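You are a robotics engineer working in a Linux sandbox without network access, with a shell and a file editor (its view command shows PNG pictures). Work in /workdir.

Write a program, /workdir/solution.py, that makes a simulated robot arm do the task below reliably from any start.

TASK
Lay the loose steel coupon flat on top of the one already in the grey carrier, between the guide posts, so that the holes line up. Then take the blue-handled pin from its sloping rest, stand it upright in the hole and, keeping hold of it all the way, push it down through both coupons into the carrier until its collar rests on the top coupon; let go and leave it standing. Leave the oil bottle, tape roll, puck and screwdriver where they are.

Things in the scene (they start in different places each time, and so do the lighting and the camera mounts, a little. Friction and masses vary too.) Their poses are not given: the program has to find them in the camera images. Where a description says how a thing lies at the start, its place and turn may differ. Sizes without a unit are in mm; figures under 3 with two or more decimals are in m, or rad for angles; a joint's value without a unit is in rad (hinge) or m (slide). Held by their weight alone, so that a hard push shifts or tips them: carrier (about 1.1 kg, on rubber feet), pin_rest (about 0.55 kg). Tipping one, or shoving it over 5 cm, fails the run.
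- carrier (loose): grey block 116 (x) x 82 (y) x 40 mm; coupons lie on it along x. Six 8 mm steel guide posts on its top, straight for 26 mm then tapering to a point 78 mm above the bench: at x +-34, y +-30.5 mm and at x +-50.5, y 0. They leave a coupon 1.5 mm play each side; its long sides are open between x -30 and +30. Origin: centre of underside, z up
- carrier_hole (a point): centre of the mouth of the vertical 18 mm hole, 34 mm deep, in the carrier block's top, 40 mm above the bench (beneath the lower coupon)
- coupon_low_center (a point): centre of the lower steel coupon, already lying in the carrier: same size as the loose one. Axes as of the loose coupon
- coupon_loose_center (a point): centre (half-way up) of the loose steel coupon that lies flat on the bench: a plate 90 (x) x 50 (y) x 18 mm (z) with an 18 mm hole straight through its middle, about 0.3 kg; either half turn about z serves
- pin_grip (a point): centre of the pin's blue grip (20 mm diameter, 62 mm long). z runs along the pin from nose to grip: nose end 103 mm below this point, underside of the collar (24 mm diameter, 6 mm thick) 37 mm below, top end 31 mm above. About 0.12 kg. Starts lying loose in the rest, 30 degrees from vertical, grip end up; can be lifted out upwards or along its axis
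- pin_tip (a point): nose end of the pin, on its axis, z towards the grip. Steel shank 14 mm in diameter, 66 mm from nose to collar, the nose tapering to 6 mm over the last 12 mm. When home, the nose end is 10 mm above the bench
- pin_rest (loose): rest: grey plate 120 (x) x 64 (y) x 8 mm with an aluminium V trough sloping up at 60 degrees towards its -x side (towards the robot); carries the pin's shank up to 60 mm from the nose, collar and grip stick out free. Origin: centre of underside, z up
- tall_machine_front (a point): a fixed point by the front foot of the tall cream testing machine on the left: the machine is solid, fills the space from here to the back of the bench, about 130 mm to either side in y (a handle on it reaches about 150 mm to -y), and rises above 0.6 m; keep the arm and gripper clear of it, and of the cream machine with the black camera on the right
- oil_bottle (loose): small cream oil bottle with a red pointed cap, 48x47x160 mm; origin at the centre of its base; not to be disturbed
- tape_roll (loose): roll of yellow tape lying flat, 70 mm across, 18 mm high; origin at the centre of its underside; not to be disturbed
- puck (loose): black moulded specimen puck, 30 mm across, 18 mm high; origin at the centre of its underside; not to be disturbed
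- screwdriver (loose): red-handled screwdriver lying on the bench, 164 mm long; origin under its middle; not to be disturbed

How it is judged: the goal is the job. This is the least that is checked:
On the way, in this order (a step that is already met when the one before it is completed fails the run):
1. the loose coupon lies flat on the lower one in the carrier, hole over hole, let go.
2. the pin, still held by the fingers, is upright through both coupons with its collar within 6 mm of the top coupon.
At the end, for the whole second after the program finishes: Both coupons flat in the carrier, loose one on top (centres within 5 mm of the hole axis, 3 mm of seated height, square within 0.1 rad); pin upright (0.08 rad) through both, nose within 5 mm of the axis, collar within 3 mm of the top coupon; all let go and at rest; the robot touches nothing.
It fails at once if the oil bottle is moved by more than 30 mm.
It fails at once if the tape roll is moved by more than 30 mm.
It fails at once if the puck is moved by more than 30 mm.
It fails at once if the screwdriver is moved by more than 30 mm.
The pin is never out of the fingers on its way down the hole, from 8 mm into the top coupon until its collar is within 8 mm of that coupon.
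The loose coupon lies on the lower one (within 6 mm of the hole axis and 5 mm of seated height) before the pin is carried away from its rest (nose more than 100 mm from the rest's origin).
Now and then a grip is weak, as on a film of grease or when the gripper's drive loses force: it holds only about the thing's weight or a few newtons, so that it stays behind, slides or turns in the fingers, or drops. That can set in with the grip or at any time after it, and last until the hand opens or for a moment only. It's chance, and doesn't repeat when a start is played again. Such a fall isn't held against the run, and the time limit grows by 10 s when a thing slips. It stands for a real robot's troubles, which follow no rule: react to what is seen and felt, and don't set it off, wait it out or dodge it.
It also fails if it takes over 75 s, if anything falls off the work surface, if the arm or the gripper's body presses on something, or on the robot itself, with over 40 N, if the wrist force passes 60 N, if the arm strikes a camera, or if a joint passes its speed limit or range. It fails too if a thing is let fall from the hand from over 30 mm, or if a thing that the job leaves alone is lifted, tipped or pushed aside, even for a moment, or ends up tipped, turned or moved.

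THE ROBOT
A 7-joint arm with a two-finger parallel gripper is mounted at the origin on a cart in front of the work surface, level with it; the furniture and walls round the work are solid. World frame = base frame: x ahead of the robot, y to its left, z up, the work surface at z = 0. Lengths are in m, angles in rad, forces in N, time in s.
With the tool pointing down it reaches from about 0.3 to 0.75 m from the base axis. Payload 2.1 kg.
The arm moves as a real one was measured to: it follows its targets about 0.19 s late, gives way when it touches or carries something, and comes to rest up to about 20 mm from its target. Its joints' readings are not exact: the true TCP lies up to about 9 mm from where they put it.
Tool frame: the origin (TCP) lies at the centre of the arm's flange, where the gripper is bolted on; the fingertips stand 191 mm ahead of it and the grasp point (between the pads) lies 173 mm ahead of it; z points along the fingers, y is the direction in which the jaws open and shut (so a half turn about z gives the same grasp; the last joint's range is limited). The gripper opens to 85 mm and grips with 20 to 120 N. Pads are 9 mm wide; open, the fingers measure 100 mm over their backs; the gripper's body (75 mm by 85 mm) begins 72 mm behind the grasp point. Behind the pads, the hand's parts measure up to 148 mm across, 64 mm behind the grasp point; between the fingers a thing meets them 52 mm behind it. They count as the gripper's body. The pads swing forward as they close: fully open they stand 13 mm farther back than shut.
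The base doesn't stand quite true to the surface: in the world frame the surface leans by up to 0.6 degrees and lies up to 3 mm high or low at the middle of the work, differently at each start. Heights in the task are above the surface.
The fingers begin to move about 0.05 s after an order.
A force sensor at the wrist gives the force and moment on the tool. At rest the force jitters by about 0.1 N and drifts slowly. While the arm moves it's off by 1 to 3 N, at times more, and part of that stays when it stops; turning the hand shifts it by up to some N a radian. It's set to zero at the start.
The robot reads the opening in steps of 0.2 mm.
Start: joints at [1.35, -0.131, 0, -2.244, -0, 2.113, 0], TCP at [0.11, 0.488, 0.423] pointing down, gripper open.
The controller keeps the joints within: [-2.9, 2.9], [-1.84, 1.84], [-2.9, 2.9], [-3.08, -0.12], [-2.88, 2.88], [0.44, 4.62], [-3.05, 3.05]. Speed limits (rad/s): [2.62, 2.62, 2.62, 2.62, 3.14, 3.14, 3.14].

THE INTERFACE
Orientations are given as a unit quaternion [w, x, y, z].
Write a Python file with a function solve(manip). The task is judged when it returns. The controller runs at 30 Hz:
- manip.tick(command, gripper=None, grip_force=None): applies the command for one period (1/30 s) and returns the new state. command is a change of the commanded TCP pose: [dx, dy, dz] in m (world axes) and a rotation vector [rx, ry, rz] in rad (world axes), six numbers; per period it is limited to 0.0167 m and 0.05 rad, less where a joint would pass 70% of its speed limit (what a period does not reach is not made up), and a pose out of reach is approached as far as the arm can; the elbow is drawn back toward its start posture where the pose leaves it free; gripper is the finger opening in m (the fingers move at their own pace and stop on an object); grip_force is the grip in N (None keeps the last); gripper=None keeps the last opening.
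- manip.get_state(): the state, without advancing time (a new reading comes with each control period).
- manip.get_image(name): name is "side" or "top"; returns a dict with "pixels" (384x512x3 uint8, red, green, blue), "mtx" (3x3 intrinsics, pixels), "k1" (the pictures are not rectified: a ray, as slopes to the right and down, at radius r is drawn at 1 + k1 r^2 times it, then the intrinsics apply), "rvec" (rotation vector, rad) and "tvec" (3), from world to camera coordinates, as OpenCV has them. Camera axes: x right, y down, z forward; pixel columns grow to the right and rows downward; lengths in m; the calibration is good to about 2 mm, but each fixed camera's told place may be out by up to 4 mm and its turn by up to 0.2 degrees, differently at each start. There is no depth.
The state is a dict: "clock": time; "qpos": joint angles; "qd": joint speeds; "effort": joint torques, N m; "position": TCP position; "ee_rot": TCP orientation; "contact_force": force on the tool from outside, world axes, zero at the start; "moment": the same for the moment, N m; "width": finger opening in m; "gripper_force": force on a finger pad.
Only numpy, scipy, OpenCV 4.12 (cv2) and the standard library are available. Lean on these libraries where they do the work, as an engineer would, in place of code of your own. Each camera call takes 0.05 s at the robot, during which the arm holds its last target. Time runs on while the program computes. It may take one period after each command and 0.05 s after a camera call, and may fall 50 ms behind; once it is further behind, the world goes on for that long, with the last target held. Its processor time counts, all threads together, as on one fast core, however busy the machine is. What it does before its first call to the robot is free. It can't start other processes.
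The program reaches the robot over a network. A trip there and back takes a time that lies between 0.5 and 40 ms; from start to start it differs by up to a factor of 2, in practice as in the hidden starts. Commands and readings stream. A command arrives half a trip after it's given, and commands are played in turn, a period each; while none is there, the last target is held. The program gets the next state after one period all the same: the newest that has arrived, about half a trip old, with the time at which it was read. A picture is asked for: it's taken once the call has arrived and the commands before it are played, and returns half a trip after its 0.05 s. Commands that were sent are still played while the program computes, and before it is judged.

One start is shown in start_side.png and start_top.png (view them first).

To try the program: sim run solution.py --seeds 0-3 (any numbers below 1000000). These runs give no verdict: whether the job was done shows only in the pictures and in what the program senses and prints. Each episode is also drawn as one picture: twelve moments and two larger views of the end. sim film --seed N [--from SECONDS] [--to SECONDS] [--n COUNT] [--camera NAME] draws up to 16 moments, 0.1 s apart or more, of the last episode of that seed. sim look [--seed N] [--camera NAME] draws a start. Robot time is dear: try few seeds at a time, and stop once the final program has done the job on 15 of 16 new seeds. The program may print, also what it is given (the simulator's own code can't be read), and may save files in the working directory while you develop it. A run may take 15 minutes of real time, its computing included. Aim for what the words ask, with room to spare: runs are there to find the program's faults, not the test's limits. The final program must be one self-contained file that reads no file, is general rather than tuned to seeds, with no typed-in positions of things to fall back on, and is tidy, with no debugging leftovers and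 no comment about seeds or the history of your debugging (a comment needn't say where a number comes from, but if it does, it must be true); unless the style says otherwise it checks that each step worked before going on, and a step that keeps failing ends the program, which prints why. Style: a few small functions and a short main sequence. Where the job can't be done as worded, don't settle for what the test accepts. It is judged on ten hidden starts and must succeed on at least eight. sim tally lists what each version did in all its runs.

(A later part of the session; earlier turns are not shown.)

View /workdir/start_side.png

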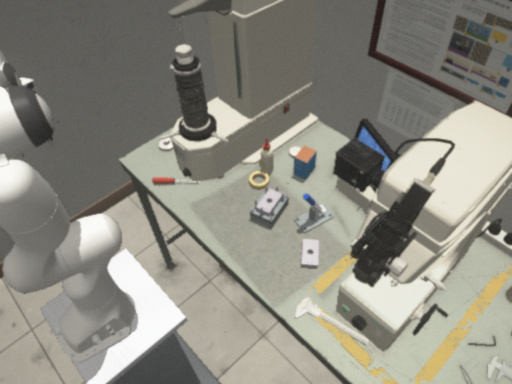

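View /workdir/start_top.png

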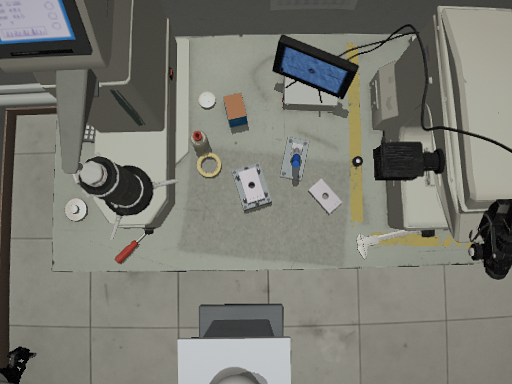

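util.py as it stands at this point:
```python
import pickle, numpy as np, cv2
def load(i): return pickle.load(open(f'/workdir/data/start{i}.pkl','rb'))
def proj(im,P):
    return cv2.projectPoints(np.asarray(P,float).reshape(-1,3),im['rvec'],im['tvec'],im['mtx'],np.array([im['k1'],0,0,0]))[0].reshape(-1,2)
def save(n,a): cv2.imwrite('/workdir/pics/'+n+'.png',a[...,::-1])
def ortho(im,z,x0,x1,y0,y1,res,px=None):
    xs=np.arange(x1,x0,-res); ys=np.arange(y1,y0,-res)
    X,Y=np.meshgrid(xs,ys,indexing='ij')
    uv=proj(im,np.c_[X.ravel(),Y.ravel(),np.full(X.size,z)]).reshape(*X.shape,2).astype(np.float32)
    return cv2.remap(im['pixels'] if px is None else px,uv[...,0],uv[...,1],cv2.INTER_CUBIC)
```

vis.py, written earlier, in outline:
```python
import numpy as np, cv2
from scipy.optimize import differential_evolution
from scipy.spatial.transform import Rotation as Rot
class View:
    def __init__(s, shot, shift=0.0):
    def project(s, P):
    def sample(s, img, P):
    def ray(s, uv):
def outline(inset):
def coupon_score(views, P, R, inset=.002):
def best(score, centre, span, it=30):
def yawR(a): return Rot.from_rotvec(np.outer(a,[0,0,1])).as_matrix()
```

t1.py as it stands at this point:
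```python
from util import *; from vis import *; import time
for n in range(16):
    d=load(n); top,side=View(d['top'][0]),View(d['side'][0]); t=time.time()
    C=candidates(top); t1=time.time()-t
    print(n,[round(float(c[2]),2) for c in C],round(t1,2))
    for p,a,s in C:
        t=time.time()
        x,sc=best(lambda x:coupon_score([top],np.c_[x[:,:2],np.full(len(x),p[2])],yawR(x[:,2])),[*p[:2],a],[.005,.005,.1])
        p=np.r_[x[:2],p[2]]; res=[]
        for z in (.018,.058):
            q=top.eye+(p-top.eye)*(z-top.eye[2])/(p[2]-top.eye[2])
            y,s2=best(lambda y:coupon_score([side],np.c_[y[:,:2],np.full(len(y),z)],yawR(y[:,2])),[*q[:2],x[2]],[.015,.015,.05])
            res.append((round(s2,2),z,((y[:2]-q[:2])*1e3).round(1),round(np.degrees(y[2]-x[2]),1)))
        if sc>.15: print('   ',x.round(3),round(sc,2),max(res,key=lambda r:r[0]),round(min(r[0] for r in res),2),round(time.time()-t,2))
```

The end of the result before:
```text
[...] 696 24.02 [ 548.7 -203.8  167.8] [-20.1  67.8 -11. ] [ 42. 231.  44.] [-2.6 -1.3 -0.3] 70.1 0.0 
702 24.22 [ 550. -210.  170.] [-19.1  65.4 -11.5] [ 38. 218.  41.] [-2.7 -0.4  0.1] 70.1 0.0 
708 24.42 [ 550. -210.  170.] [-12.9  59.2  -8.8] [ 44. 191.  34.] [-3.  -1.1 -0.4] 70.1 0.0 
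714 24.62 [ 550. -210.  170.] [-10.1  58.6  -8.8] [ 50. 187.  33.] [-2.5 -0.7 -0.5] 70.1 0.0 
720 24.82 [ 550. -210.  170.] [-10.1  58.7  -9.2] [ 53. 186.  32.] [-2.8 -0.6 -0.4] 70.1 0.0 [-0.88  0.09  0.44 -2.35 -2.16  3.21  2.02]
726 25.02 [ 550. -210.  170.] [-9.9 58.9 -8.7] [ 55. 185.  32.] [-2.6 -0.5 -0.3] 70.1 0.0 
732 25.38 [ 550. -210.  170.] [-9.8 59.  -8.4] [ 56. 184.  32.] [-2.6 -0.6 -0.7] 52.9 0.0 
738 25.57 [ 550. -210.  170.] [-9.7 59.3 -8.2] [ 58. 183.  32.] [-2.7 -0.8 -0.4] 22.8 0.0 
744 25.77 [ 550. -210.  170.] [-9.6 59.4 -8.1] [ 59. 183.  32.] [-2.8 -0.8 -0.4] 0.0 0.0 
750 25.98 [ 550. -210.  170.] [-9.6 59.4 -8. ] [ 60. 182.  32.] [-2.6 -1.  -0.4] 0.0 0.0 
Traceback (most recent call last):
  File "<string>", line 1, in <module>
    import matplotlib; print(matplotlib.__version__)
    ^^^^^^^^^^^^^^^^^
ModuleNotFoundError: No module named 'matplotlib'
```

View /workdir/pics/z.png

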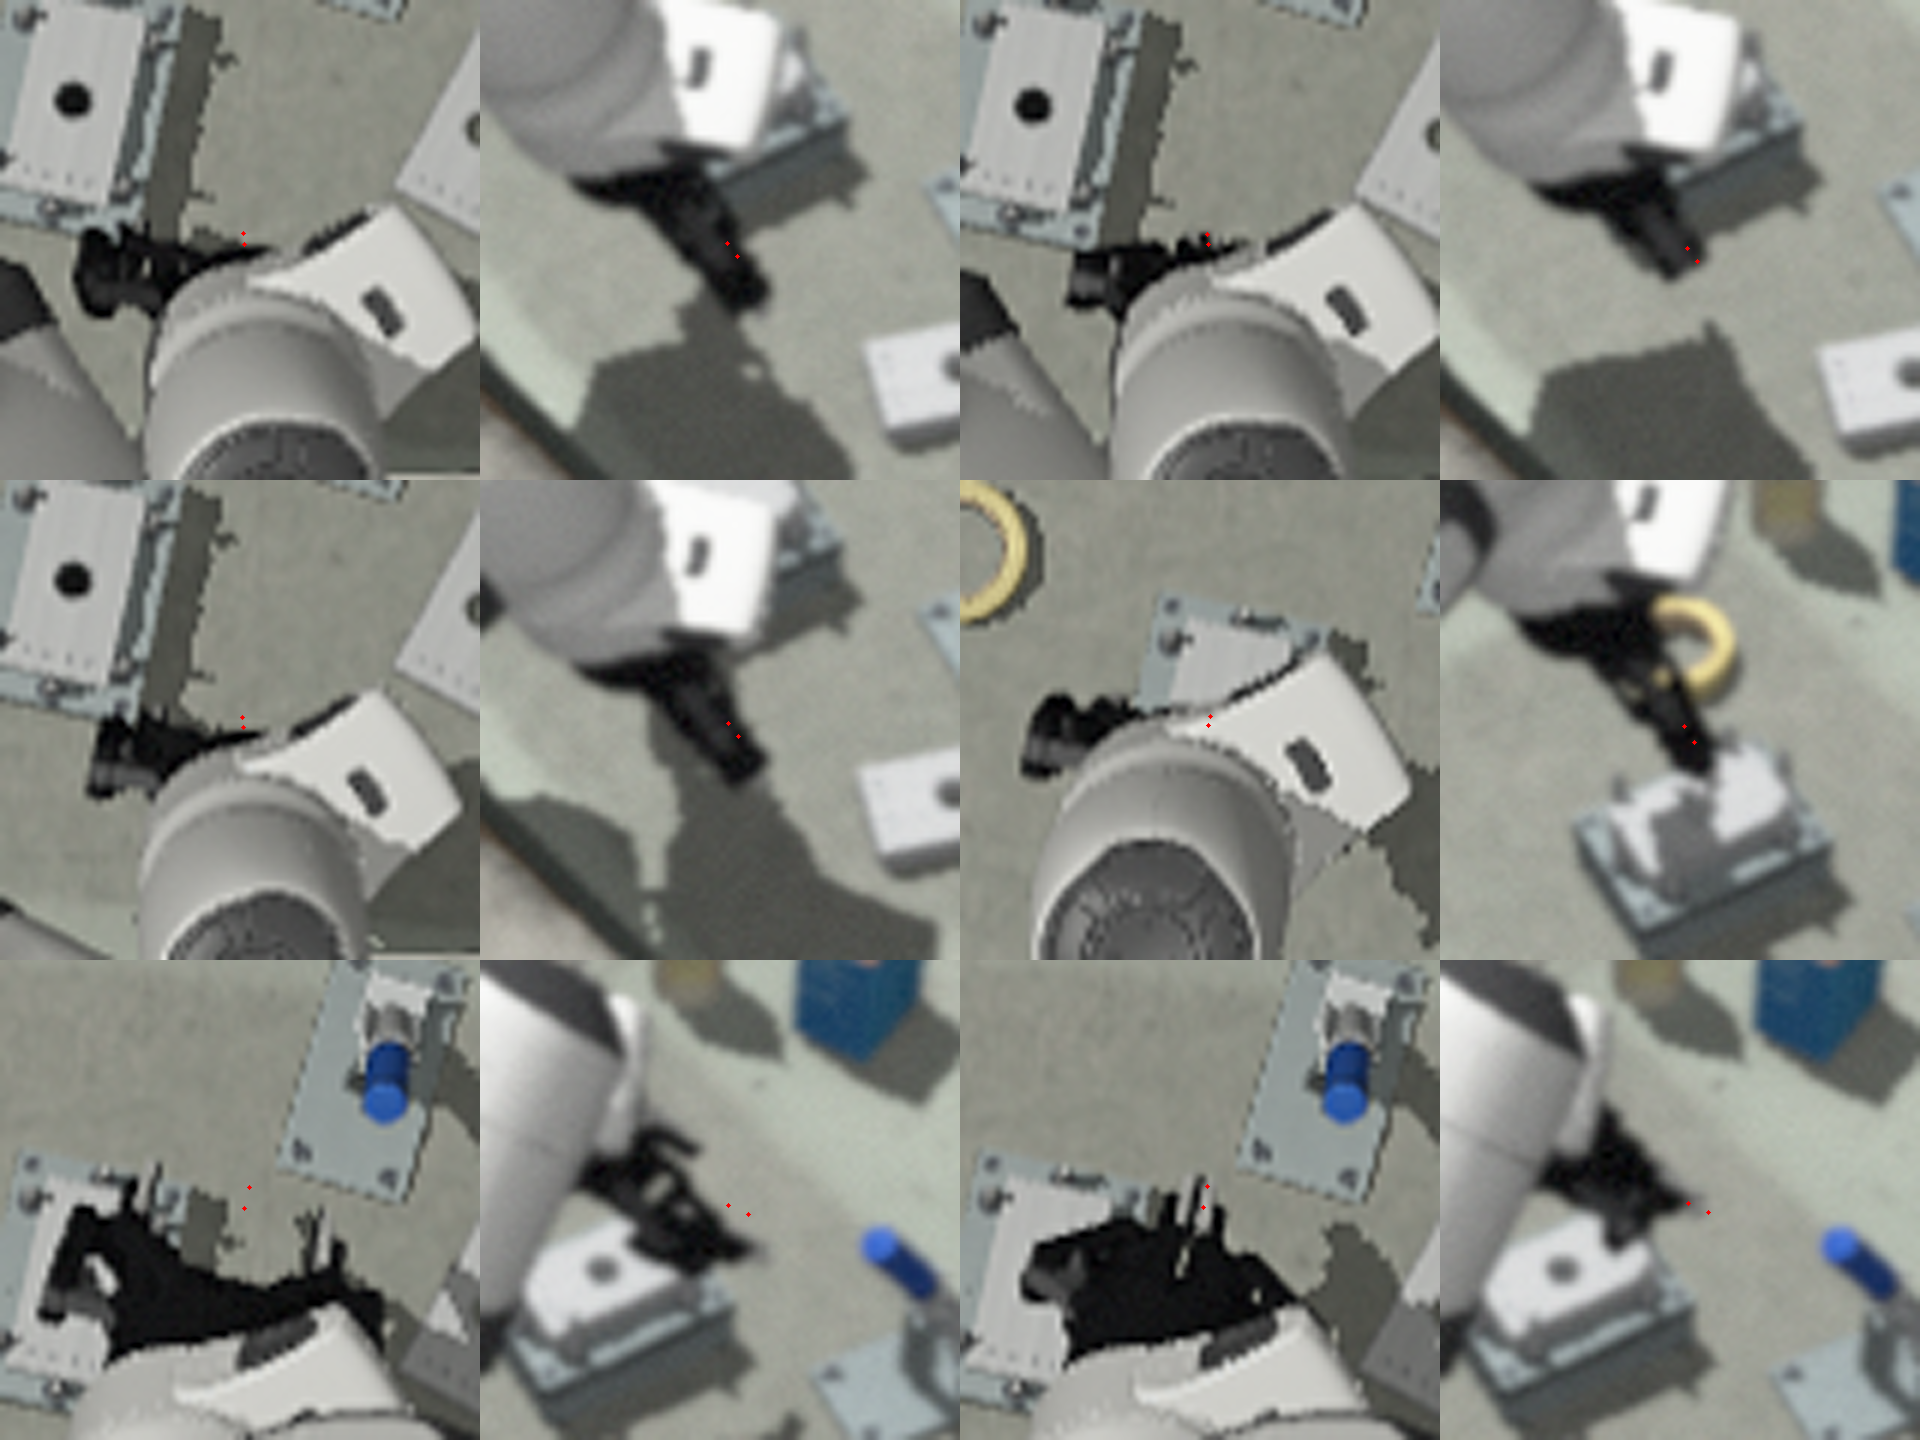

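```bash
cd /workdir; cat > t2.py <<'E'
from util import *; from vis import *
d=load(2); top,side=View(d['top'][0]),View(d['side'][0])
A=cv2.resize(d['top'][0]['pixels'][100:260,340:500],None,fx=6,fy=6,interpolation=cv2.INTER_CUBIC)
B=cv2.resize(d['side'][0]['pixels'][150:310,320:480],None,fx=6,fy=6,interpolation=cv2.INTER_CUBIC)
A=(255*(A/255.)**.55).astype(np.uint8);B=(255*(B/255.)**.55).astype(np.uint8)
for uv,col in (((381,143),(255,0,0)),((381,175),(0,255,0)),((428,138),(0,0,255)),((428,175),(255,255,0)),((451,157),(255,0,255))):
    r=top.ray(uv)[0]; cv2.circle(A,(int((uv[0]-340+.5)*6),int((uv[1]-100+.5)*6)),4,col,-1)
    for z in np.arange(.1,.51,.05):
        p=top.eye+r*(z-top.eye[2])/r[2]; w=(side.project(p)-[320,150]+.5)*6
        cv2.circle(B,tuple(w.astype(int)),3,col,-1); cv2.putText(B,'%d'%round(z*100),tuple(w.astype(int)),0,.4,col)
        print(uv,p.round(3))
save('z',np.hstack([A,B]))
for n in range(16):
    d=load(n); P=[];A=np.zeros((3,3));b=np.zeros(3)
    for c in ('top','side'):
        v=View(d[c][0]); r,g,bl=v.rgb.transpose(2,0,1); m=((bl-g)/(bl+10)>.33)&(bl>50)&(bl-r>45)
        k,lab,st,ce=cv2.connectedComponentsWithStats(m.astype(np.uint8))
        j=min((j for j in range(1,k) if st[j,4]>30),key=lambda j:np.linalg.norm(ce[j]-v.project(np.array([.58,-.16,.1]))))
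        u=v.ray(ce[j])[0]; M=np.eye(3)-np.outer(u,u); A+=M;b+=M@v.eye; P.append((st[j,4],v.rgb[lab==j].mean(0).round()))
    print(n,np.linalg.solve(A,b).round(3),P)
E
python3 t2.py
```

View /workdir/pics/z.png

```text
(381, 143) [ 0.676 -0.401  0.1  ]
(381, 143) [ 0.665 -0.388  0.15 ]
(381, 143) [ 0.654 -0.375  0.2  ]
(381, 143) [ 0.643 -0.362  0.25 ]
(381, 143) [ 0.631 -0.348  0.3  ]
(381, 143) [ 0.62  -0.335  0.35 ]
(381, 143) [ 0.609 -0.322  0.4  ]
(381, 143) [ 0.598 -0.309  0.45 ]
(381, 143) [ 0.586 -0.296  0.5  ]
(381, 175) [ 0.587 -0.395  0.1  ]
(381, 175) [ 0.579 -0.382  0.15 ]
(381, 175) [ 0.571 -0.369  0.2  ]
(381, 175) [ 0.563 -0.356  0.25 ]
(381, 175) [ 0.556 -0.343  0.3  ]
(381, 175) [ 0.548 -0.33   0.35 ]
(381, 175) [ 0.54  -0.317  0.4  ]
(381, 175) [ 0.532 -0.304  0.45 ]
(381, 175) [ 0.524 -0.291  0.5  ]
(428, 138) [ 0.687 -0.536  0.1  ]
(428, 138) [ 0.676 -0.518  0.15 ]
(428, 138) [ 0.664 -0.499  0.2  ]
(428, 138) [ 0.652 -0.481  0.25 ]
(428, 138) [ 0.641 -0.463  0.3  ]
(428, 138) [ 0.629 -0.444  0.35 ]
(428, 138) [ 0.617 -0.426  0.4  ]
(428, 138) [ 0.606 -0.408  0.45 ]
(428, 138) [ 0.594 -0.39   0.5  ]
(428, 175) [ 0.583 -0.527  0.1  ]
(428, 175) [ 0.575 -0.509  0.15 ]
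(428, 175) [ 0.568 -0.491  0.2  ]
(428, 175) [ 0.56  -0.473  0.25 ]
(428, 175) [ 0.552 -0.455  0.3  ]
(428, 175) [ 0.545 -0.437  0.35 ]
(428, 175) [ 0.537 -0.419  0.4  ]
(428, 175) [ 0.529 -0.401  0.45 ]
(428, 175) [ 0.522 -0.383  0.5  ]
(451, 157) [ 0.632 -0.598  0.1  ]
(451, 157) [ 0.622 -0.577  0.15 ]
(451, 157) [ 0.613 -0.556  0.2  ]
(451, 157) [ 0.603 -0.536  0.25 ]
(451, 157) [ 0.594 -0.515  0.3  ]
(451, 157) [ 0.584 -0.494  0.35 ]
(451, 157) [ 0.575 -0.474  0.4  ]
(451, 157) [ 0.565 -0.453  0.45 ]
(451, 157) [ 0.555 -0.433  0.5  ]
0 [ 0.567 -0.132  0.115] [(np.int32(93), array([ 35.,  74., 132.], dtype=float32)), (np.int32(56), array([ 42.,  73., 131.], dtype=float32))]
1 [ 0.66  -0.113  0.124] [(np.int32(77), array([ 35.,  73., 135.], dtype=float32)), (np.int32(60), array([ 37.,  65., 119.], dtype=float32))]
2 [ 0.597 -0.218  0.126] [(np.int32(80), array([ 34.,  68., 128.], dtype=float32)), (np.int32(58), array([ 47.,  73., 133.], dtype=float32))]
3 [ 0.567 -0.07   0.122] [(np.int32(95), array([ 31.,  64., 120.], dtype=float32)), (np.int32(35), array([ 41.,  67., 120.], dtype=float32))]
Traceback (most recent call last):
  File "/workdir/t2.py", line 18, in <module>
    j=min((j for j in range(1,k) if st[j,4]>30),key=lambda j:np.linalg.norm(ce[j]-v.project(np.array([.58,-.16,.1]))))
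ValueError: min() iterable argument is empty
```

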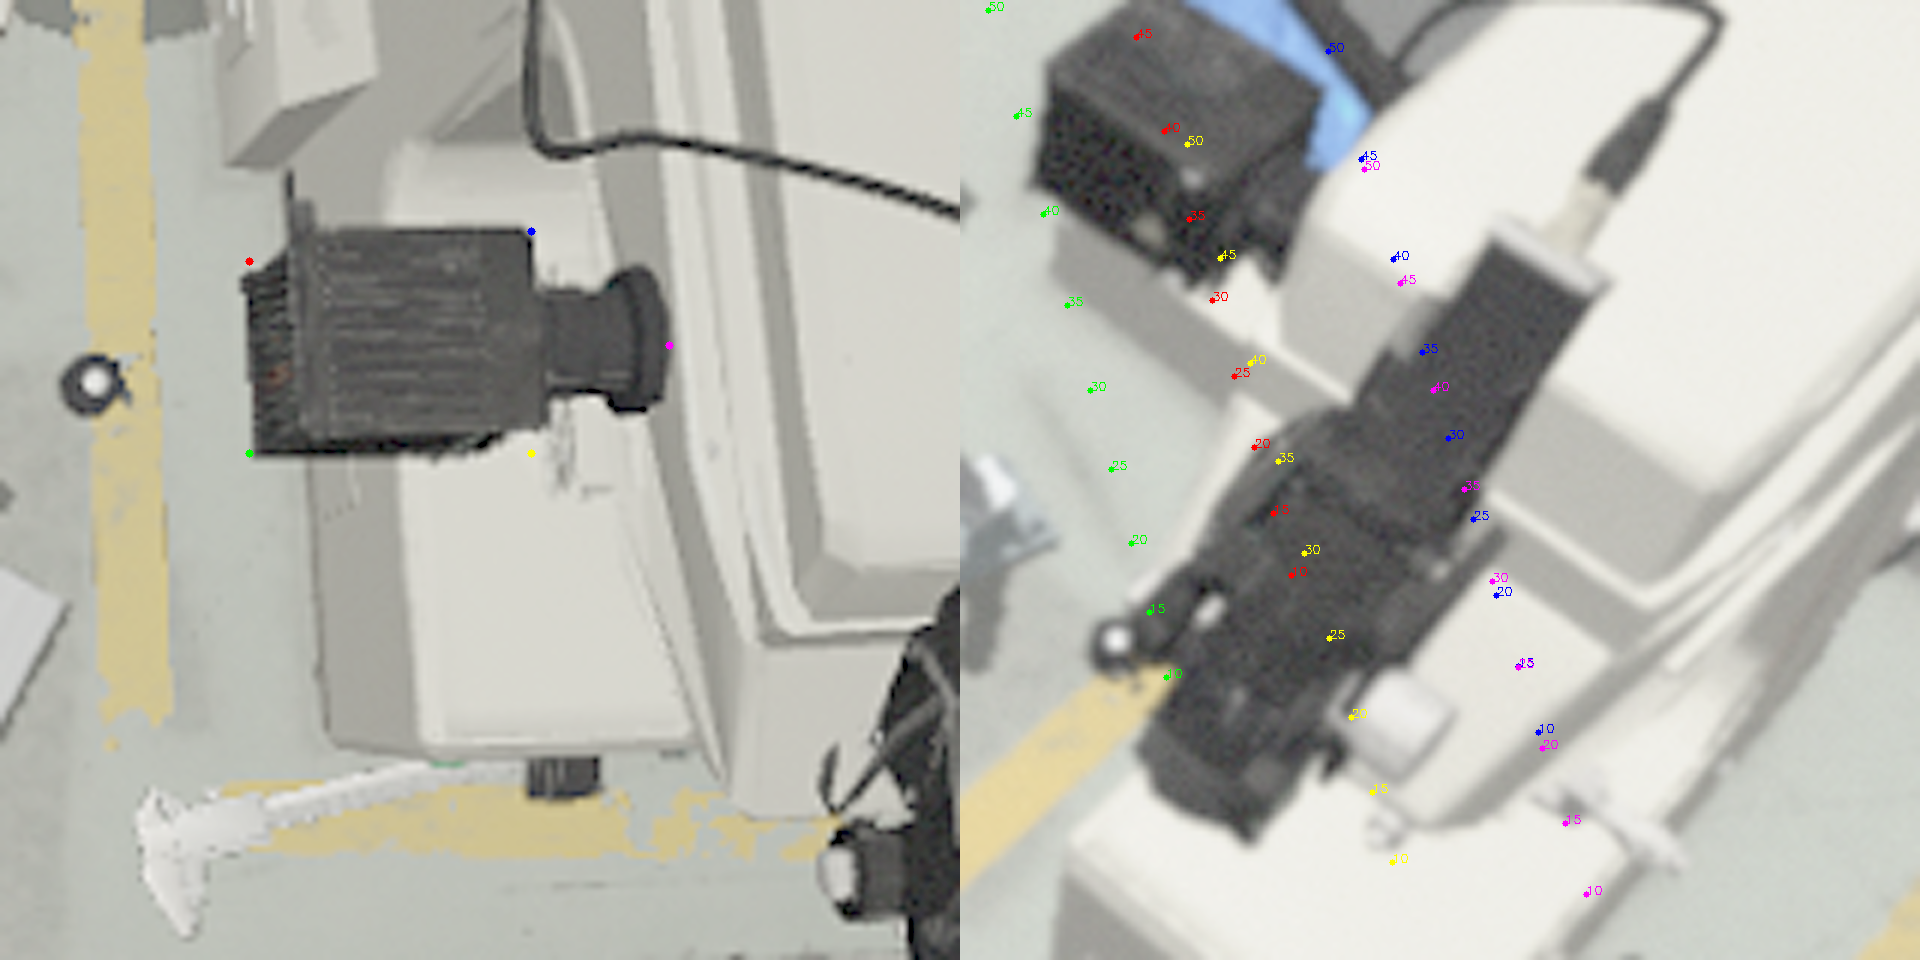

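```bash
cd /workdir; cat >> vis.py <<'E'

def blue(v):
    r,g,b=v.rgb.transpose(2,0,1)
    return ((b-np.maximum(r,g))/(b+25)).astype(np.float32)
def grip_outline(v,P,A,grow):
    d=P-v.eye; d/=np.linalg.norm(d,axis=1,keepdims=True)
    cos=(A*d).sum(1,keepdims=True); u=A-cos*d; sin=np.linalg.norm(u,axis=1,keepdims=True); u/=sin+1e-9; w=np.cross(d,u)
    t=np.linspace(-1.2,1.2,7); s=np.linspace(-1,1,10)
    # normal offsets
    ca,sa=np.cos(t),np.sin(t)
    eu=.01*abs(cos)*ca; ew=.01*sa+0*cos; nu=ca+0*cos; nw=abs(cos)*sa; n=np.hypot(nu,nw)
    eu=.031*sin+eu+grow*nu/n; ew=ew+grow*nw/n
    U=np.hstack([eu,-eu,.028*sin*s,.028*sin*s]); o=np.full((len(P),10),.01+grow); W=np.hstack([ew,ew,o,-o])
    return P[:,None]+U[...,None]*u[:,None]+W[...,None]*w[:,None]
def pin_score(views,P,A):
    return sum((v.sample(v.blue,grip_outline(v,P,A,-.0025))-v.sample(v.blue,grip_outline(v,P,A,.0025))).mean(1) for v in views)/len(views)
def axis(yaw,tilt): return np.c_[-np.sin(tilt)*np.cos(yaw),-np.sin(tilt)*np.sin(yaw),np.cos(tilt)]
def candidates(top, z=.04):
    res=.002
    X,Y=np.meshgrid(np.arange(.3,.8,res),np.arange(-.42,.2,res),indexing='ij')
    g=cv2.GaussianBlur(np.log(top.sample(top.grey,np.dstack([X,Y,np.full(X.shape,z)]))+10),None,.8)
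    G=[np.tanh(d/.08) for d in np.gradient(g)]
    angs=np.arange(-np.pi/2,np.pi/2,np.pi/30); S=[]
    for R in yawR(angs):
        ij=np.rint((outline(0)@R.T)[:,:2]/res+30).astype(int); n=(outline(1)-outline(0))@R.T; s=0
        for k in (0,1):
            K=np.zeros((61,61),np.float32); K[tuple(ij.T)]=n[:,k]/74; s=s+cv2.filter2D(G[k],-1,K)
        S.append(s)
    S=np.array(S); m=S.max(0); out=[]
    for _ in range(3):
        i,j=np.unravel_index(m.argmax(),m.shape)
        out.append((np.array([X[i,j],Y[i,j],z]),angs[S[:,i,j].argmax()],m[i,j]))
        m[np.hypot(X-X[i,j],Y-Y[i,j])<.04]=-9
    return out
def at(v,p,z): return v.eye+(p-v.eye)*(z-v.eye[2])/(p[2]-v.eye[2])
E
cat > t1.py <<'E'
from util import *; from vis import *; import time
np.set_printoptions(suppress=True,linewidth=200,precision=3)
T=[]
for n in range(16):
    d=load(n); top,side=View(d['top'][0]),View(d['side'][0]); t=time.time()
    C=candidates(top); F=[]
    for p,a,s in C[:2]:
        x,sc=best(lambda x:coupon_score([top],at(top,np.c_[x[:,:2],np.full(len(x),.04)].T,.04).T if 0 else np.c_[x[:,:2],np.full(len(x),p[2])],yawR(x[:,2])),[*p[:2],a],[.005,.005,.1]); F.append((np.r_[x[:2],.04],x[2]))
    H=[]
    for o in (F,F[::-1]):
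        Q=[(at(top,p,z),a) for (p,a),z in zip(o,(.058,.018))]
        y,s=best(lambda y:sum(coupon_score([side],q+np.c_[y,0*y[:,0]],yawR([a]*len(y))) for q,a in Q)/2,[0,0],[.018,.018]); H.append((s,y,Q))
    H.sort(key=lambda h:-h[0]); s,y,Q=H[0]; side.eye-=np.r_[y,0]
    for v in (top,side): v.blue=blue(v)
    k,lab,st,ce=cv2.connectedComponentsWithStats((top.blue>.2).astype(np.uint8)); res=[]
    for j in range(1,k):
        if 30<st[j,4]<200:
            p=at(top,top.eye+top.ray(ce[j])[0],.11)
            x,sc=best(lambda x:pin_score([top,side],x[:,:3],axis(x[:,3],x[:,4])),[*p,0,.52],[.008,.008,.025,.7,.2],50); res.append((sc,x))
    res.sort(key=lambda r:-r[0]); x=res[0][1]
    print(n,np.array([c[2] for c in C]),np.array([h[0] for h in H]),y*1e3,Q[0][0][:2],Q[1][0][:2],'pin',np.array([r[0] for r in res]),x[:3],np.degrees(x[3:]).round(1),round(time.time()-t,2))
    for v in (top,side):
        u,w=v.project(x[:3]).astype(int); a=cv2.resize(v.rgb[w-25:w+25,u-22:u+22].astype(np.uint8),None,fx=5,fy=5,interpolation=cv2.INTER_CUBIC)
        A=axis(x[3:4],x[4:5])
        for q in v.project(np.vstack([grip_outline(v,x[None,:3],A,0)[0],x[:3]-A*.103])): cv2.circle(a,tuple(((q-[u-22,w-25]+.5)*5).astype(int)),1,(255,0,0),-1)
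        T.append(a)
save('z',np.vstack([np.hstack(T[k:k+8]) for k in range(0,32,8)]))
E
python3 t1.py
```

View /workdir/pics/z.png

```text
0 [0.964 0.806 0.42 ] [0.483 0.141] [ 3.388 -7.727] [ 0.5   -0.011] [ 0.43  -0.173] pin [0.316 0.238] [ 0.563 -0.13   0.122] [-17.   28.3] 0.62
1 [0.933 0.824 0.432] [0.534 0.171] [-5.553  1.97 ] [ 0.489 -0.002] [ 0.429 -0.21 ] pin [0.288 0.207] [ 0.663 -0.116  0.122] [-14.5  27.6] 0.61
2 [1.    0.929 0.41 ] [0.549 0.199] [-1.047  4.066] [ 0.522 -0.082] [ 0.505 -0.277] pin [0.305 0.212] [ 0.6   -0.219  0.12 ] [-16.9  28. ] 0.6
3 [0.817 0.775 0.509] [0.52  0.192] [-0.436 -1.234] [ 0.438 -0.017] [ 0.464 -0.21 ] pin [0.31  0.231] [ 0.567 -0.07   0.122] [14.2 29.6] 0.59
4 [0.782 0.782 0.406] [0.5   0.207] [ 3.557 -0.718] [0.474 0.024] [ 0.455 -0.145] pin [0.279 0.231] [ 0.601 -0.165  0.122] [-20.5  28.2] 0.61
5 [0.97  0.959 0.451] [0.525 0.19 ] [-0.019  0.4  ] [0.526 0.031] [ 0.525 -0.207] pin [0.333 0.255] [ 0.586 -0.12   0.123] [ 6.4 28. ] 0.56
6 [0.844 0.791 0.368] [0.552 0.184] [4.057 6.119] [ 0.495 -0.053] [ 0.496 -0.283] pin [0.252] [ 0.627 -0.113  0.121] [-1.1 29. ] 0.47
7 [0.928 0.856 0.414] [0.514 0.215] [-3.734  2.247] [ 0.524 -0.003] [ 0.442 -0.151] pin [0.311 0.263] [ 0.572 -0.171  0.122] [-10.5  28.6] 0.57
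8 [0.915 0.901 0.396] [0.541 0.174] [-9.545  3.093] [ 0.544 -0.049] [ 0.531 -0.275] pin [0.278 0.206] [ 0.62  -0.157  0.118] [ 0.5 28.4] 0.55
9 [0.923 0.814 0.419] [0.568 0.181] [ 1.412 -5.392] [ 0.501 -0.041] [ 0.472 -0.193] pin [0.291 0.235] [ 0.653 -0.178  0.12 ] [-3.4 29.1] 0.61
10 [0.961 0.872 0.419] [0.371 0.124] [-0.21   5.236] [ 0.428 -0.06 ] [ 0.492 -0.185] pin [0.273] [ 0.589 -0.094  0.121] [11.8 29.2] 0.5
11 [0.922 0.832 0.406] [0.579 0.21 ] [-3.438  0.407] [ 0.477 -0.016] [ 0.496 -0.23 ] pin [0.296 0.231] [ 0.596 -0.086  0.122] [ 5.1 28.4] 0.61
12 [0.903 0.878 0.4  ] [0.546 0.216] [-4.21  0.65] [ 0.461 -0.031] [ 0.485 -0.22 ] pin [0.281] [ 0.567 -0.144  0.122] [-8.4 28.8] 0.51
13 [0.98  0.949 0.609] [0.551 0.212] [7.522 2.54 ] [0.477 0.034] [ 0.416 -0.136] pin [0.293 0.213] [ 0.57  -0.256  0.124] [-12.8  29.8] 0.57
14 [1.008 0.921 0.447] [0.461 0.231] [-0.538 -5.832] [0.442 0.044] [ 0.405 -0.205] pin [0.304 0.218] [ 0.57  -0.053  0.122] [ 4.8 28.9] 0.55
15 [0.934 0.773 0.399] [0.585 0.188] [-3.424 -4.116] [ 0.53  -0.075] [ 0.434 -0.162] pin [0.266] [ 0.639 -0.2    0.12 ] [ 3.7 29.7] 0.5
```

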